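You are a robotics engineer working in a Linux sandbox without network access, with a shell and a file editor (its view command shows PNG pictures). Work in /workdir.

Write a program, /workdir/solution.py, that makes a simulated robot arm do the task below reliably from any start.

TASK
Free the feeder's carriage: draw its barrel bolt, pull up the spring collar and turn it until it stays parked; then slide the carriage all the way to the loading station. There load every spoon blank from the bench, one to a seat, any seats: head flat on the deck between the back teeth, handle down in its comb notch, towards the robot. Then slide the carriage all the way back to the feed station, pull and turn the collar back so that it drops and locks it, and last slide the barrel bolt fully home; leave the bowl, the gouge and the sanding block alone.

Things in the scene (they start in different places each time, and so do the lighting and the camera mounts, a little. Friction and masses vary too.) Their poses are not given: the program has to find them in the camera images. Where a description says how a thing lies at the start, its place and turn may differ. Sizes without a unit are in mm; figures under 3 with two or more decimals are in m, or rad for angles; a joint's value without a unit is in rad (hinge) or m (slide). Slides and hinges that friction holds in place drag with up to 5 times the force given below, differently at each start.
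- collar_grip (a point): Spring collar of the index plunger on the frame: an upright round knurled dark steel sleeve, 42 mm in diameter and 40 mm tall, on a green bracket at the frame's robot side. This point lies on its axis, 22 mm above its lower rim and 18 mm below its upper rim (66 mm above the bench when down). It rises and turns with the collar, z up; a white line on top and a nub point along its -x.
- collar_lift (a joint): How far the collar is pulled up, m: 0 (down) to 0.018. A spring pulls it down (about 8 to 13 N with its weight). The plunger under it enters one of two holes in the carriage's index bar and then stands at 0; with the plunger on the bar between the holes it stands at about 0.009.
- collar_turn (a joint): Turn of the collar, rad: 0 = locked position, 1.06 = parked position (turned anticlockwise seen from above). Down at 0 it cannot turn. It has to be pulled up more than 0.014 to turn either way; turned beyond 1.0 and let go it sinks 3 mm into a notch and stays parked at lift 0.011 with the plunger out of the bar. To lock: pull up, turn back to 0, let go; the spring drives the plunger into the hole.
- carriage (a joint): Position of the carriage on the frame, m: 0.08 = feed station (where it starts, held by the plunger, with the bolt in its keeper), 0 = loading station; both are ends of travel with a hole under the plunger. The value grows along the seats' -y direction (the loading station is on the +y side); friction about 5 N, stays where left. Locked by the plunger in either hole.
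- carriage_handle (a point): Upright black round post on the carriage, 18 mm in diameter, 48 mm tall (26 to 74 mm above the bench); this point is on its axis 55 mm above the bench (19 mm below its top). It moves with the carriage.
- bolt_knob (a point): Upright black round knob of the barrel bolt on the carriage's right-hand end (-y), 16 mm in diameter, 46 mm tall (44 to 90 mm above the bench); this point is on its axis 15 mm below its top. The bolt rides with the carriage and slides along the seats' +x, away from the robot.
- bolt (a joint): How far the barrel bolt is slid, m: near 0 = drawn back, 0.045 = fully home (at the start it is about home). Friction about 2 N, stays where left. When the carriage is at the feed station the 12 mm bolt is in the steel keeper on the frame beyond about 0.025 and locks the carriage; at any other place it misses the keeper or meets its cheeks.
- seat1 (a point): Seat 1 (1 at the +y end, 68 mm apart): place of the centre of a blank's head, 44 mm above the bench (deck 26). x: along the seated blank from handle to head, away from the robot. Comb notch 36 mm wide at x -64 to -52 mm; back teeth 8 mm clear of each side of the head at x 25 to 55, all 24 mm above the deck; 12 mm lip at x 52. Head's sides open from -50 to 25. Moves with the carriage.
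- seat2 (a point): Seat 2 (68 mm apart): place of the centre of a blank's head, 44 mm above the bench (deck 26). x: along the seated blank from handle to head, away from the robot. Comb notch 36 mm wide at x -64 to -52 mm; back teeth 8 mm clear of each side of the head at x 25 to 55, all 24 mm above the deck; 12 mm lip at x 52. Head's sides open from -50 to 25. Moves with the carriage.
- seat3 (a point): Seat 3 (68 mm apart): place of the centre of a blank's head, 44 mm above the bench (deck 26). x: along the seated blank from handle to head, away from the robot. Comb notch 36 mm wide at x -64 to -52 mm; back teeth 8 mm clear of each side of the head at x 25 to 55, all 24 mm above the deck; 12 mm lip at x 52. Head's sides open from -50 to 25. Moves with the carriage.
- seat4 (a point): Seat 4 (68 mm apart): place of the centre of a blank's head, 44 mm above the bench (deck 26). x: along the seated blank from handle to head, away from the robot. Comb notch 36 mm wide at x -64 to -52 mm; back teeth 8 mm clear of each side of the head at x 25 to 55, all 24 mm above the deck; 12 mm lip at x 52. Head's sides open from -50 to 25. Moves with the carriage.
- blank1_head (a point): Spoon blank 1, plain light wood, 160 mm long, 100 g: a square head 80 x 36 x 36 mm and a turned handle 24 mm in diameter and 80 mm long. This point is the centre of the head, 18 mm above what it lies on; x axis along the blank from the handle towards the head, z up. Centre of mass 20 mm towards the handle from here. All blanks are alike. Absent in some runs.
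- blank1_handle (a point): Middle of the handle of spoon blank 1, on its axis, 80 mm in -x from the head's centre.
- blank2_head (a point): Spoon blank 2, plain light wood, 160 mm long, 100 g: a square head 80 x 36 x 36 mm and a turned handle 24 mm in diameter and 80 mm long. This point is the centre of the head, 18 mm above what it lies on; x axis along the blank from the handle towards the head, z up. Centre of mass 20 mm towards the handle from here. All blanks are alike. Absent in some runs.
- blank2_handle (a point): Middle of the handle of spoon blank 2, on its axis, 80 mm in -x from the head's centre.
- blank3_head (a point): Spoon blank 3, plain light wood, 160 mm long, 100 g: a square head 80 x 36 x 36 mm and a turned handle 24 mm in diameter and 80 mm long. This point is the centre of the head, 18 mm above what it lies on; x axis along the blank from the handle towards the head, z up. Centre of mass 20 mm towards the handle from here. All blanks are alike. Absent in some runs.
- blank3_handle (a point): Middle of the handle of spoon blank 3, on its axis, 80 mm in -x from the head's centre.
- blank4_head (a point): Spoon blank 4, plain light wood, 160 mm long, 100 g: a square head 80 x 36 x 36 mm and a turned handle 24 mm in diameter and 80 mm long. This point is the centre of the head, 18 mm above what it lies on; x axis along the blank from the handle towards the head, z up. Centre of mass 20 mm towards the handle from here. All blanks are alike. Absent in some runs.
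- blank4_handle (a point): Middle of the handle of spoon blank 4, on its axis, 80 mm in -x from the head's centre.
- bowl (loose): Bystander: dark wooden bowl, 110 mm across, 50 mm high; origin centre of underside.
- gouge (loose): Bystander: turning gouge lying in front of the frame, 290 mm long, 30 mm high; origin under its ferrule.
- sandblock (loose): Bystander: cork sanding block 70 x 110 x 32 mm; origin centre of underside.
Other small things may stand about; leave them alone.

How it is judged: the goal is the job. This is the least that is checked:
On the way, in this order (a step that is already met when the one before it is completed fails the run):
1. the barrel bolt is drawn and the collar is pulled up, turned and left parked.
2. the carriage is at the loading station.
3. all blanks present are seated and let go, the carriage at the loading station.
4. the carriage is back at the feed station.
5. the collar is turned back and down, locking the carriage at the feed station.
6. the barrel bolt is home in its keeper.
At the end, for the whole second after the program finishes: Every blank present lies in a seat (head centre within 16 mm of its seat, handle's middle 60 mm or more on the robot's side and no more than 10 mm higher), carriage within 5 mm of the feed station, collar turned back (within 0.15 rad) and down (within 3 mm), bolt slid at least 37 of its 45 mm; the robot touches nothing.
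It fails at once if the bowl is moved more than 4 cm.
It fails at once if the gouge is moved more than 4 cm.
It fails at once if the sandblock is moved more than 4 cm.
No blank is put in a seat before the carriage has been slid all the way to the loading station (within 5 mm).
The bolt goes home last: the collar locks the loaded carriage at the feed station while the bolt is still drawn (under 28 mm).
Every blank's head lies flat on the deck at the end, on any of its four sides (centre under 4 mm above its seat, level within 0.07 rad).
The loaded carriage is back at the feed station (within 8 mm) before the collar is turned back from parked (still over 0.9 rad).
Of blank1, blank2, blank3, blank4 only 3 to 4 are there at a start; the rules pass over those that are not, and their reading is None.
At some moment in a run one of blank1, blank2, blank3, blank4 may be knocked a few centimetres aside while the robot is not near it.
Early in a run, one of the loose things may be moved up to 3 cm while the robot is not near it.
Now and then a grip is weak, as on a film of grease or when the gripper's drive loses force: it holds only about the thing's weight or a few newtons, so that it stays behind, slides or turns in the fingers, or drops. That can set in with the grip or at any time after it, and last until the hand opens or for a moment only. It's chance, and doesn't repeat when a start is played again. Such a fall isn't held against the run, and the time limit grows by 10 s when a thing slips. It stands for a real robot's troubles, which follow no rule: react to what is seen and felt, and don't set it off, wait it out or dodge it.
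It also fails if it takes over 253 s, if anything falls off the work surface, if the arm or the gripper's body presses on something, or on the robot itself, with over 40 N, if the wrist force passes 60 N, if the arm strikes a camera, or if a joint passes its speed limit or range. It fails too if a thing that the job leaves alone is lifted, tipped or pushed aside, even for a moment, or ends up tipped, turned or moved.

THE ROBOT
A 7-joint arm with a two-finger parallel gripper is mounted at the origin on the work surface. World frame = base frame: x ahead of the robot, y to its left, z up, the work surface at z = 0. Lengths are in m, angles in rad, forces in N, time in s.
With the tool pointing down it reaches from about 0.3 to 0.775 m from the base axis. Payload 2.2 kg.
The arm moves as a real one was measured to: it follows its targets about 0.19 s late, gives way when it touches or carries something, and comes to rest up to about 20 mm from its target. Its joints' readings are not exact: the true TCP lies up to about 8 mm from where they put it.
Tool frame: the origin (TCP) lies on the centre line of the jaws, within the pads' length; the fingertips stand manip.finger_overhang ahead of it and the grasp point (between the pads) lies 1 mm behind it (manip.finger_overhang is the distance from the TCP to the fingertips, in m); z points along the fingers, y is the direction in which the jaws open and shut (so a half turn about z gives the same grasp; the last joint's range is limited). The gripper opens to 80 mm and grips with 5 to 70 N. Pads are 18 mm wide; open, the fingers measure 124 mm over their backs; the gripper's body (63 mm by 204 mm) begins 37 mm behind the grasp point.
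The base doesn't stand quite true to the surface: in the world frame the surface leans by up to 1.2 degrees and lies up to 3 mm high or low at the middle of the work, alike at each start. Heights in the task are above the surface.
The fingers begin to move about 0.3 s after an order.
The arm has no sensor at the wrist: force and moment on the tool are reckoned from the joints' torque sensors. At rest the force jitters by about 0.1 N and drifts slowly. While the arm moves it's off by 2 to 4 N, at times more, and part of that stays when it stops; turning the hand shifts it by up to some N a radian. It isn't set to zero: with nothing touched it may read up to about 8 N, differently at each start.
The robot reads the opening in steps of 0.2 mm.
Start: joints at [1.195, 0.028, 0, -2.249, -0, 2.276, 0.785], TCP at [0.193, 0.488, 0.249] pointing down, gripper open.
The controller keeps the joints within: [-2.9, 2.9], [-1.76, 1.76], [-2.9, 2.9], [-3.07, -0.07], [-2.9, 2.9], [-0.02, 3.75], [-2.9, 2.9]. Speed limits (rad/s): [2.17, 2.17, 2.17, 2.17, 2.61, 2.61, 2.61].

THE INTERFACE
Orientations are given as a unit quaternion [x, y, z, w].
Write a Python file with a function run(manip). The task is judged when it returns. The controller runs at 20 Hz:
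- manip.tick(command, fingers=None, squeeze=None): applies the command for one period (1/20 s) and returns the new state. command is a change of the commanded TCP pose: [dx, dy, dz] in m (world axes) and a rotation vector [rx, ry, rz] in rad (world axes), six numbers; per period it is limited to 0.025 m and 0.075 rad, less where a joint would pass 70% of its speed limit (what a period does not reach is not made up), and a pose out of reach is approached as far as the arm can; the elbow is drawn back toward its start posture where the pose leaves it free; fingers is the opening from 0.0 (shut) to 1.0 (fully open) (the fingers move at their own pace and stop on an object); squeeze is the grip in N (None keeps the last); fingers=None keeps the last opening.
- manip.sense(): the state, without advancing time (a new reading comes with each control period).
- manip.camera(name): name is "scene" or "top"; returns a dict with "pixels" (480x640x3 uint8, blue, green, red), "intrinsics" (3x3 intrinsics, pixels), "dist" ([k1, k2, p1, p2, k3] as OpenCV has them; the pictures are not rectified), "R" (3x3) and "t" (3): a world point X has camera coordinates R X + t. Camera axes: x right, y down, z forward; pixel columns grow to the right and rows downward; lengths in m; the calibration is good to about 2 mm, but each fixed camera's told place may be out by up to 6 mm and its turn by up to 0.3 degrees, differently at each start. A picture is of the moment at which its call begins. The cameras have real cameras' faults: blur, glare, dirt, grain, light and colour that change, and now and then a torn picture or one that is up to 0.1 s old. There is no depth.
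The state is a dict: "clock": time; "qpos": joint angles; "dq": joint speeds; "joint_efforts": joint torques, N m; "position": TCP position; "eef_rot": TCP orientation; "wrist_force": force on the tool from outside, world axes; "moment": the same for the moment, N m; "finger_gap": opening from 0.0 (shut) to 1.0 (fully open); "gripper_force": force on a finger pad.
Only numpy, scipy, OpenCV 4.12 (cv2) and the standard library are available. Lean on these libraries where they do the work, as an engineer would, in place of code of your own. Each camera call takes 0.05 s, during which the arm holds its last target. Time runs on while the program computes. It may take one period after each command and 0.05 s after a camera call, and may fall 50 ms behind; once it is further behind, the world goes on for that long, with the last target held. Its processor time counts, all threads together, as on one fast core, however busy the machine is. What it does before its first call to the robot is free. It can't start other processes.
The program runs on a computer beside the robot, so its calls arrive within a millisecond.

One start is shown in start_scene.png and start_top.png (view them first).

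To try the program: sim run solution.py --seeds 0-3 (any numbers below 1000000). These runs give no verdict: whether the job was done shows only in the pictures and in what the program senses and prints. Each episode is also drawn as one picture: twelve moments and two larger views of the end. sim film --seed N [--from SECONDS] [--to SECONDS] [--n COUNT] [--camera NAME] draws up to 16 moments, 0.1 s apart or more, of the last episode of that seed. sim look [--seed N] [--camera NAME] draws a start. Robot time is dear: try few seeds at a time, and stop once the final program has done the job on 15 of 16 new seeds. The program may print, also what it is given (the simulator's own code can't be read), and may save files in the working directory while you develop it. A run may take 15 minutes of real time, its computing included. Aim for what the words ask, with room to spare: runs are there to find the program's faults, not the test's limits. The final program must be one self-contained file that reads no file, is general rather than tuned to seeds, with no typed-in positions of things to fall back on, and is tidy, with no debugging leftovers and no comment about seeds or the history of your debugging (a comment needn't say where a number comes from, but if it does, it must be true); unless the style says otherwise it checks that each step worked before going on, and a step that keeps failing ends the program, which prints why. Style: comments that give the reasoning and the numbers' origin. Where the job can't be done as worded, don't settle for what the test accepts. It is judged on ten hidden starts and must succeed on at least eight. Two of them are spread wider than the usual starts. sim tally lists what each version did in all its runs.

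View /workdir/start_scene.png

View /workdir/start_top.png

```bash
cd /workdir; ls -la; sim --help; sim run --help; sim look --help; sim film --help; nproc; python3 -c "import cv2,scipy,numpy;print(cv2.__version__,scipy.__version__,numpy.__version__)"; pip list 2>/dev/null
```

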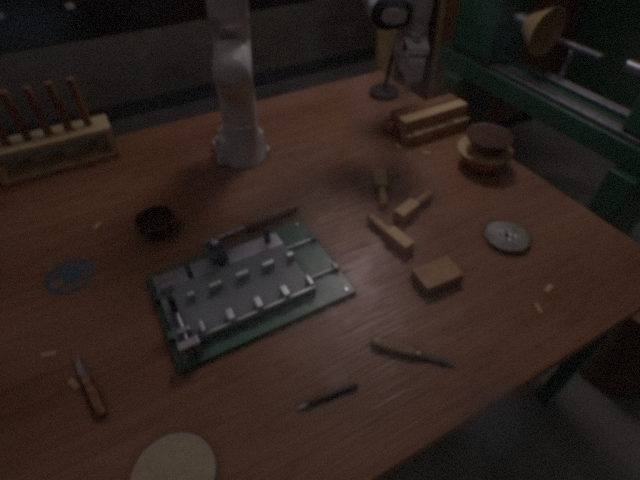

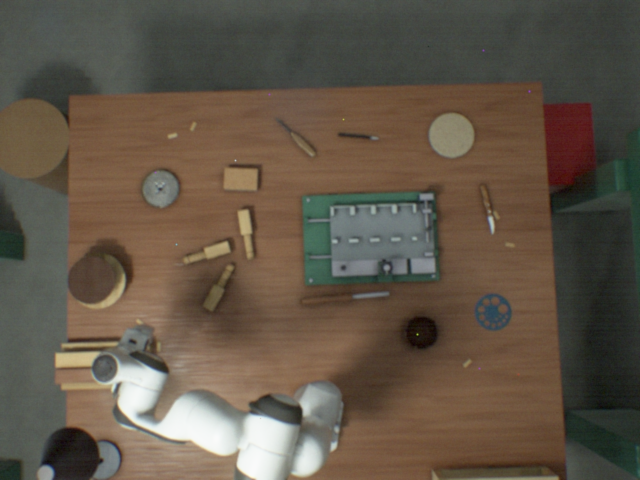

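```text
total 792
drwxr-xr-x  3 agent agent   4096 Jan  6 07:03 .
drwxr-xr-x 23 root  root    4096 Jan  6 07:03 ..
drwxr-xr-x  2 agent agent   4096 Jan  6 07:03 pics
-rw-r--r--  1 agent agent 420754 Jan  1  1970 start_scene.png
-rw-r--r--  1 agent agent 375851 Jan  1  1970 start_top.png
usage: sim [-h] {run,look,film,tally} ...

positional arguments:
  {run,look,film,tally}

options:
  -h, --help            show this help message and exit
usage: sim run [-h] [--seeds SEEDS] [--film] program

positional arguments:
  program

options:
  -h, --help     show this help message and exit
  --seeds SEEDS
  --film
usage: sim look [-h] [--seed SEED] [--camera CAMERA]

options:
  -h, --help       show this help message and exit
  --seed SEED
  --camera CAMERA
usage: sim film [-h] [--seed SEED] [--from START] [--to STOP] [--n N]
                [--camera CAMERA]

options:
  -h, --help       show this help message and exit
  --seed SEED
  --from START
  --to STOP
  --n N
  --camera CAMERA
4
4.12.0 1.16.1 2.3.5
```

```bash
cd /workdir; mkdir -p d; cat > grab.py <<'E'
import numpy as np, pickle, time, os, glob
def run(manip):
    out={'top':[], 'scene':[]}
    s=manip.sense(); print(s, manip.finger_overhang, [a for a in dir(manip) if not a.startswith('_')])
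    for i in range(8):
        for c in out: out[c].append(manip.camera(c))
    for c in out:
        print(c,{k:np.round(v,4).tolist() for k,v in out[c][0].items() if k!='pixels'})
    n=len(glob.glob('/workdir/d/g*.pkl'))
    pickle.dump(out,open('/workdir/d/g%d_%d.pkl'%(n,time.time()*1000%1e7),'wb'))
E
time sim run grab.py --seeds 0-1; ls d pics; sim look --seed 2; sim tally
```

```text
seed 0: ran (2.1 s)
  peaks (forces smoothed over 0.04 s; joint_speed as a share of its limit): {'wrist_N': 0.05, 'joint_speed': 0.0}
  printed:
    {'clock': 0.0, 'qpos': array([ 1.19489799e+00,  3.43346774e-02,  1.03768429e-04, -2.24808202e+00,
           -9.16204717e-06,  2.27636651e+00,  7.85403725e-01]), 'dq': array([-0.00104976, -0.00051389, -0.00083433, -0.00023969,  0.00054453,
            0.00140031,  0.00027226]), 'joint_efforts': array([  0.65595953, -31.60725628,   0.70538797,  21.43058873,
             0.62709805,   2.09496997,  -0.19650251]), 'position': array([0.1925725 , 0.48808628, 0.24595508]), 'eef_rot': array([ 0.82674059,  0.56257519, -0.00250001,  0.00170326]), 'wrist_force': array([ 1.59020992,  1.63607284, -2.64981921]), 'moment': array([ 0.20518448, -0.38105469, -0.11310234]), 'gripper_force': 0.0, 'finger_gap': 1.0008447204968944} 0.008 ['PlanningError', 'camera', 'finger_overhang', 'sense', 'tick']
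    top {'intrinsics': [[608.8267, 0.0, 312.3933], [0.0, 608.3067, 233.6867], [0.0, 0.0, 1.0]], 'dist': [0.0, 0.0, 0.0, 0.0, 0.0], 'R': [[-0.0073, -0.9999, -0.0107], [-0.9949, 0.0083, -0.101], [0.1011, 0.0099, -0.9948]], 't': [-0.0177, 0.5601, 1.9385]}
    scene {'intrinsics': [[429.8, 0.0, 320.5], [0.0, 429.6, 239.9], [0.0, 0.0, 1.0]], 'dist': [-0.028, 0.0185, 0.0, 0.0, 0.0], 'R': [[0.4892, 0.872, 0.0167], [0.6283, -0.3391, -0.7002], [-0.6049, 0.353, -0.7137]], 't': [-0.2594, -0.2941, 1.4763]}
seed 1: ran (2.1 s)
  peaks (forces smoothed over 0.04 s; joint_speed as a share of its limit): {'wrist_N': 0.05, 'joint_speed': 0.0}
  printed:
    {'clock': 0.0, 'qpos': array([ 1.19490037e+00,  3.43368593e-02,  1.00448074e-04, -2.24808439e+00,
           -8.48947666e-06,  2.27637281e+00,  7.85399019e-01]), 'dq': array([-0.00089937, -0.00013196,  0.00112779,  0.00065001,  0.00067363,
            0.00061967,  0.0005669 ]), 'joint_efforts': array([  0.63070107, -30.95878244,   0.67333862,  22.40380401,
             0.41766772,   2.87345855,  -0.20712059]), 'position': array([0.19257297, 0.4880863 , 0.24595346]), 'eef_rot': array([ 0.82673966,  0.56257657, -0.00249941,  0.0017026 ]), 'wrist_force': array([-0.14875795, -2.57237804, -0.71061435]), 'moment': array([-0.11391431,  0.03407387, -0.12046454]), 'gripper_force': 0.0, 'finger_gap': 1.0008447204968944} 0.008 ['PlanningError', 'camera', 'finger_overhang', 'sense', 'tick']
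    top {'intrinsics': [[608.8267, 0.0, 312.3933], [0.0, 608.3067, 233.6867], [0.0, 0.0, 1.0]], 'dist': [0.0, 0.0, 0.0, 0.0, 0.0], 'R': [[-0.02, -0.9997, -0.0158], [-0.9941, 0.0216, -0.1061], [0.1064, 0.0135, -0.9942]], 't': [0.0073, 0.5549, 1.9582]}
    scene {'intrinsics': [[429.8, 0.0, 320.5], [0.0, 429.6, 239.9], [0.0, 0.0, 1.0]], 'dist': [-0.028, 0.0185, 0.0, 0.0, 0.0], 'R': [[0.5138, 0.8576, 0.021], [0.6005, -0.3421, -0.7228], [-0.6127, 0.384, -0.6908]], 't': [-0.2812, -0.2795, 1.4616]}
2 run
d:
g0_9042233.pkl
g1_9042267.pkl

pics:
picture: /workdir/pics/look_1.png
version 1, grab.py: 2 runs, on seeds 0-1; peak wrist force 0 N, highest fall 0 mm, largest shift of a thing to be left alone 0 mm
The program as it stands hasn't run.

real	0m15.319s
user	0m0.033s
sys	0m0.004s
```

View /workdir/pics/look_1.png

```bash
cd /workdir; cat > v.py <<'E'
import pickle,glob,cv2,numpy as np
fs=sorted(glob.glob('d/g*.pkl'))
d=pickle.load(open(fs[0],'rb'))
t=np.mean([f['pixels'] for f in d['top']],0); s=np.mean([f['pixels'] for f in d['scene']],0)
cv2.imwrite('a.png',cv2.resize(t[160:320,280:470],None,fx=6,fy=6,interpolation=cv2.INTER_CUBIC))
cv2.imwrite('b.png',cv2.resize(255*(s[190:390,125:385]/160)**.8,None,fx=5,fy=5,interpolation=cv2.INTER_CUBIC))
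E
python3 v.py
```

View /workdir/a.png

View /workdir/b.png

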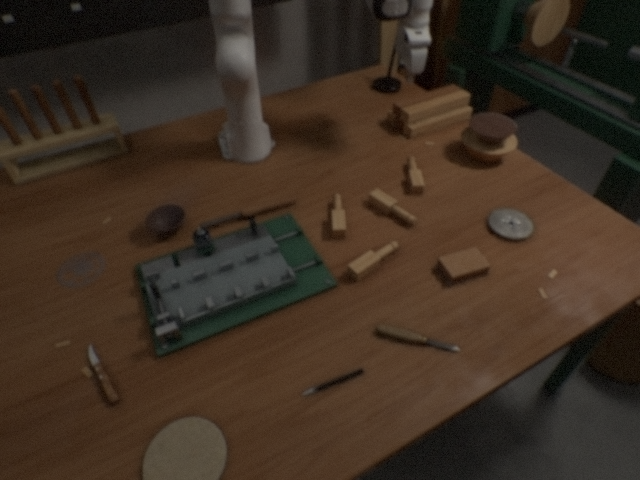

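```text
[ WARN:0@0.078] global loadsave.cpp:1063 imwrite_ Unsupported depth image for selected encoder is fallbacked to CV_8U.
```

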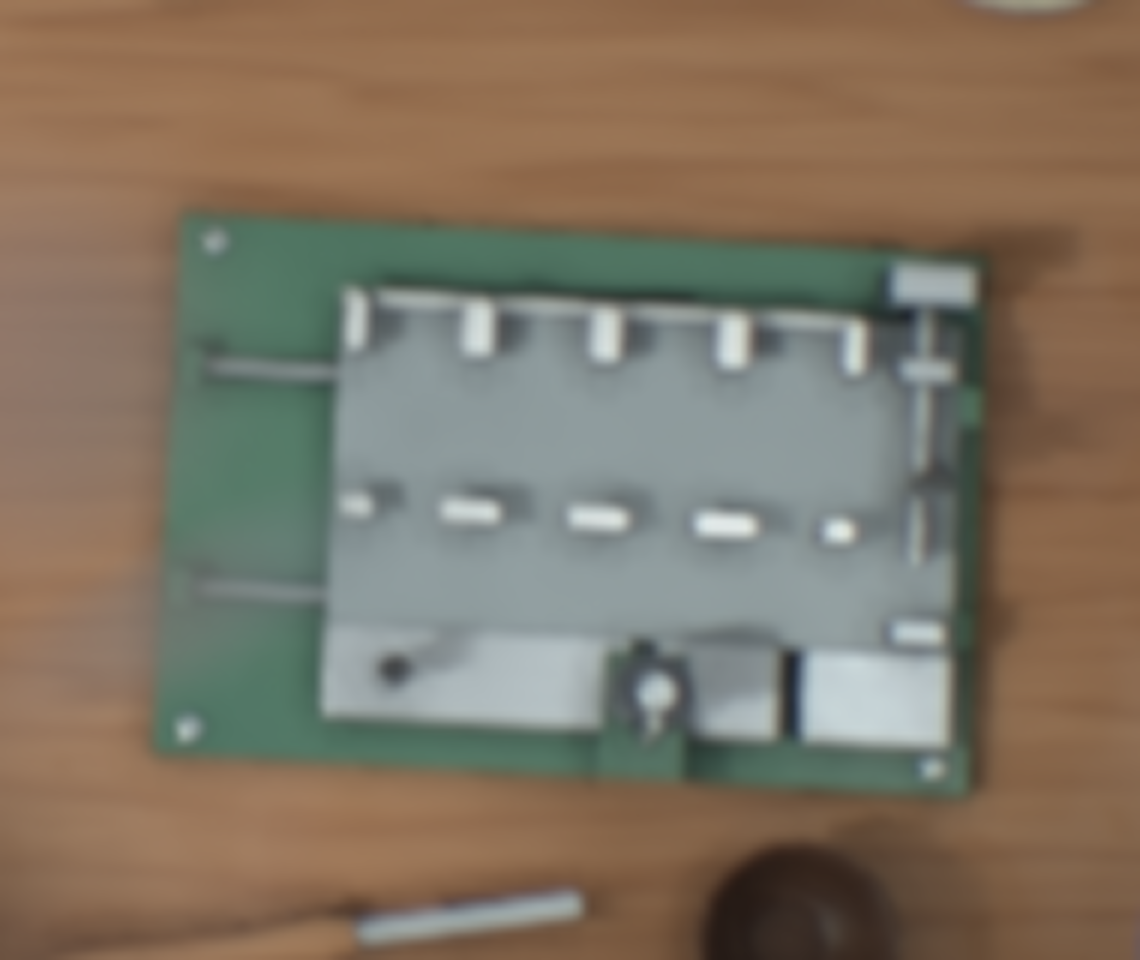

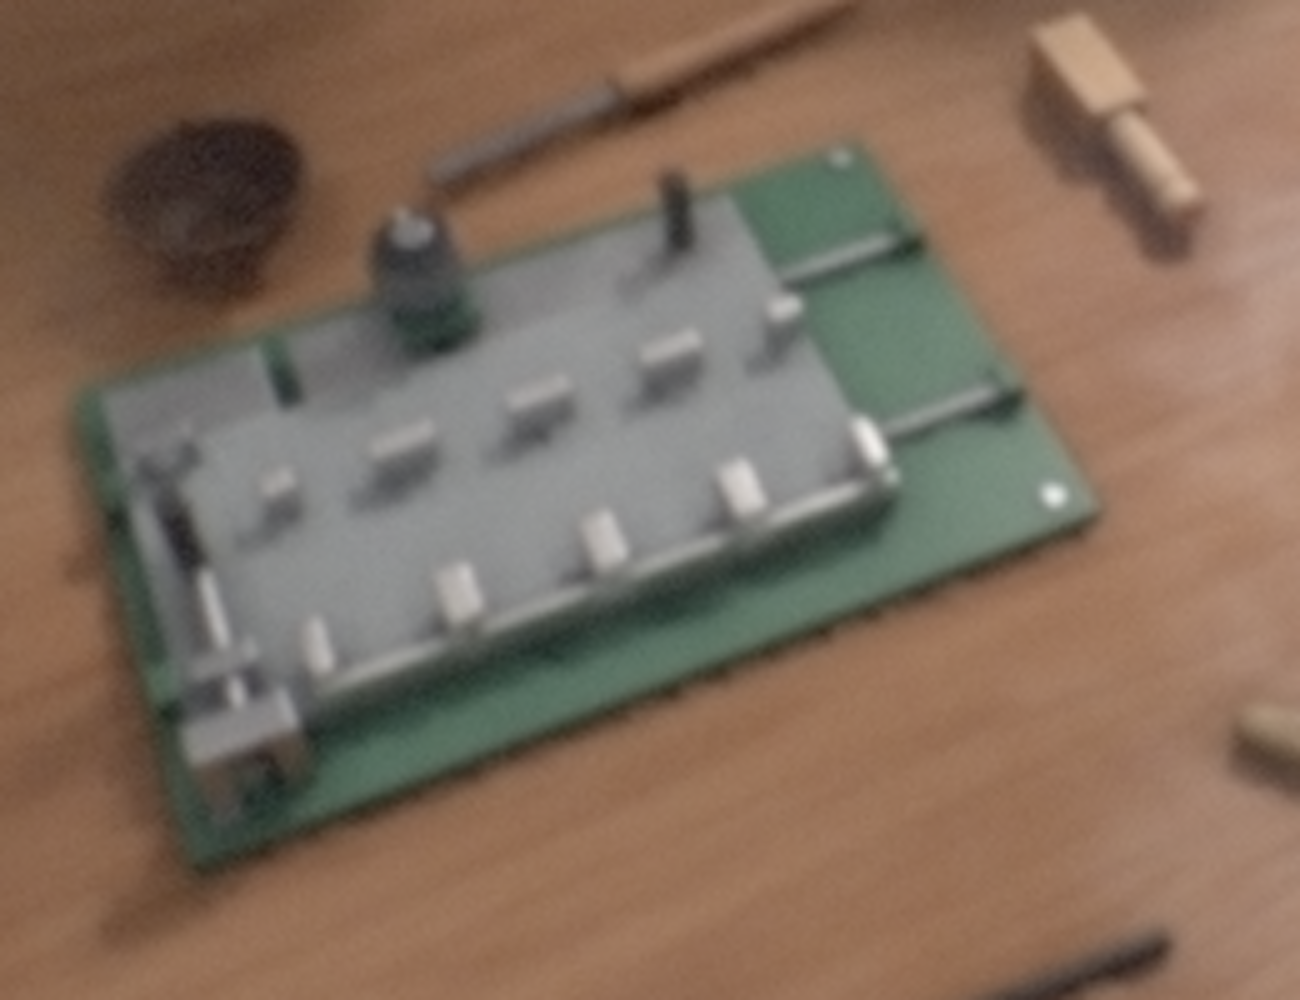

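```bash
cd /workdir; sed -i 's/; print(s, manip.*//; /print(c,/s/.*/        pass/' grab.py; sim run grab.py --seeds 2-13 | grep -c ran; cat > v.py <<'E'
import pickle,glob,cv2,numpy as np
fs=sorted(glob.glob('d/g*.pkl'),key=lambda f:int(f.split('_')[1][:-4]))
print(fs)
T=[];S=[]
for f in fs:
    d=pickle.load(open(f,'rb'))
    t=np.mean([f['pixels'] for f in d['top']],0); s=np.mean([f['pixels'] for f in d['scene']],0)
    T.append(t[90:400,110:530]);S.append(s[100:410,90:510])
    for c in d:
        k=d[c][0]; print(c,np.round(-k['R'].T@k['t'],3),end=' ')
    print()
T+= [T[0]*0]*2;S+=[S[0]*0]*2
cv2.imwrite('a.png',np.vstack([np.hstack(T[i:i+4]) for i in range(0,16,4)]).astype('u1'))
cv2.imwrite('b.png',np.clip(1.5*np.vstack([np.hstack(S[i:i+4]) for i in range(0,16,4)]),0,255).astype('u1'))
E
python3 v.py
```

View /workdir/a.png

View /workdir/b.png

```text
12
['d/g0_9042233.pkl', 'd/g1_9042267.pkl', 'd/g2_9089068.pkl', 'd/g3_9090472.pkl', 'd/g4_9091399.pkl', 'd/g5_9091736.pkl', 'd/g6_9107612.pkl', 'd/g7_9108567.pkl', 'd/g8_9109077.pkl', 'd/g9_9110057.pkl', 'd/g10_9126306.pkl', 'd/g11_9126605.pkl', 'd/g12_9127536.pkl', 'd/g13_9129091.pkl']
top [ 0.361 -0.042  1.985] scene [ 1.205 -0.395  0.852] 
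top [ 0.344 -0.031  2.006] scene [ 1.208 -0.416  0.814] 
top [ 0.355 -0.014  2.011] scene [ 1.224 -0.388  0.838] 
top [ 0.368 -0.031  2.012] scene [ 1.223 -0.404  0.839] 
top [ 0.345 -0.044  2.009] scene [ 1.221 -0.379  0.839] 
top [ 0.354 -0.019  1.997] scene [ 1.211 -0.407  0.838] 
top [ 0.381 -0.045  1.999] scene [ 1.206 -0.4    0.845] 
top [ 0.34 -0.04  1.99] scene [ 1.199 -0.411  0.813] 
top [ 0.375 -0.023  2.002] scene [ 1.238 -0.395  0.813] 
top [ 0.354 -0.032  2.011] scene [ 1.212 -0.387  0.825] 
top [ 0.38  -0.041  2.016] scene [ 1.208 -0.39   0.836] 
top [ 0.35  -0.039  2.016] scene [ 1.2   -0.378  0.837] 
top [ 0.363 -0.025  1.999] scene [ 1.211 -0.389  0.848] 
top [ 0.378 -0.034  2.013] scene [ 1.229 -0.393  0.842]
```

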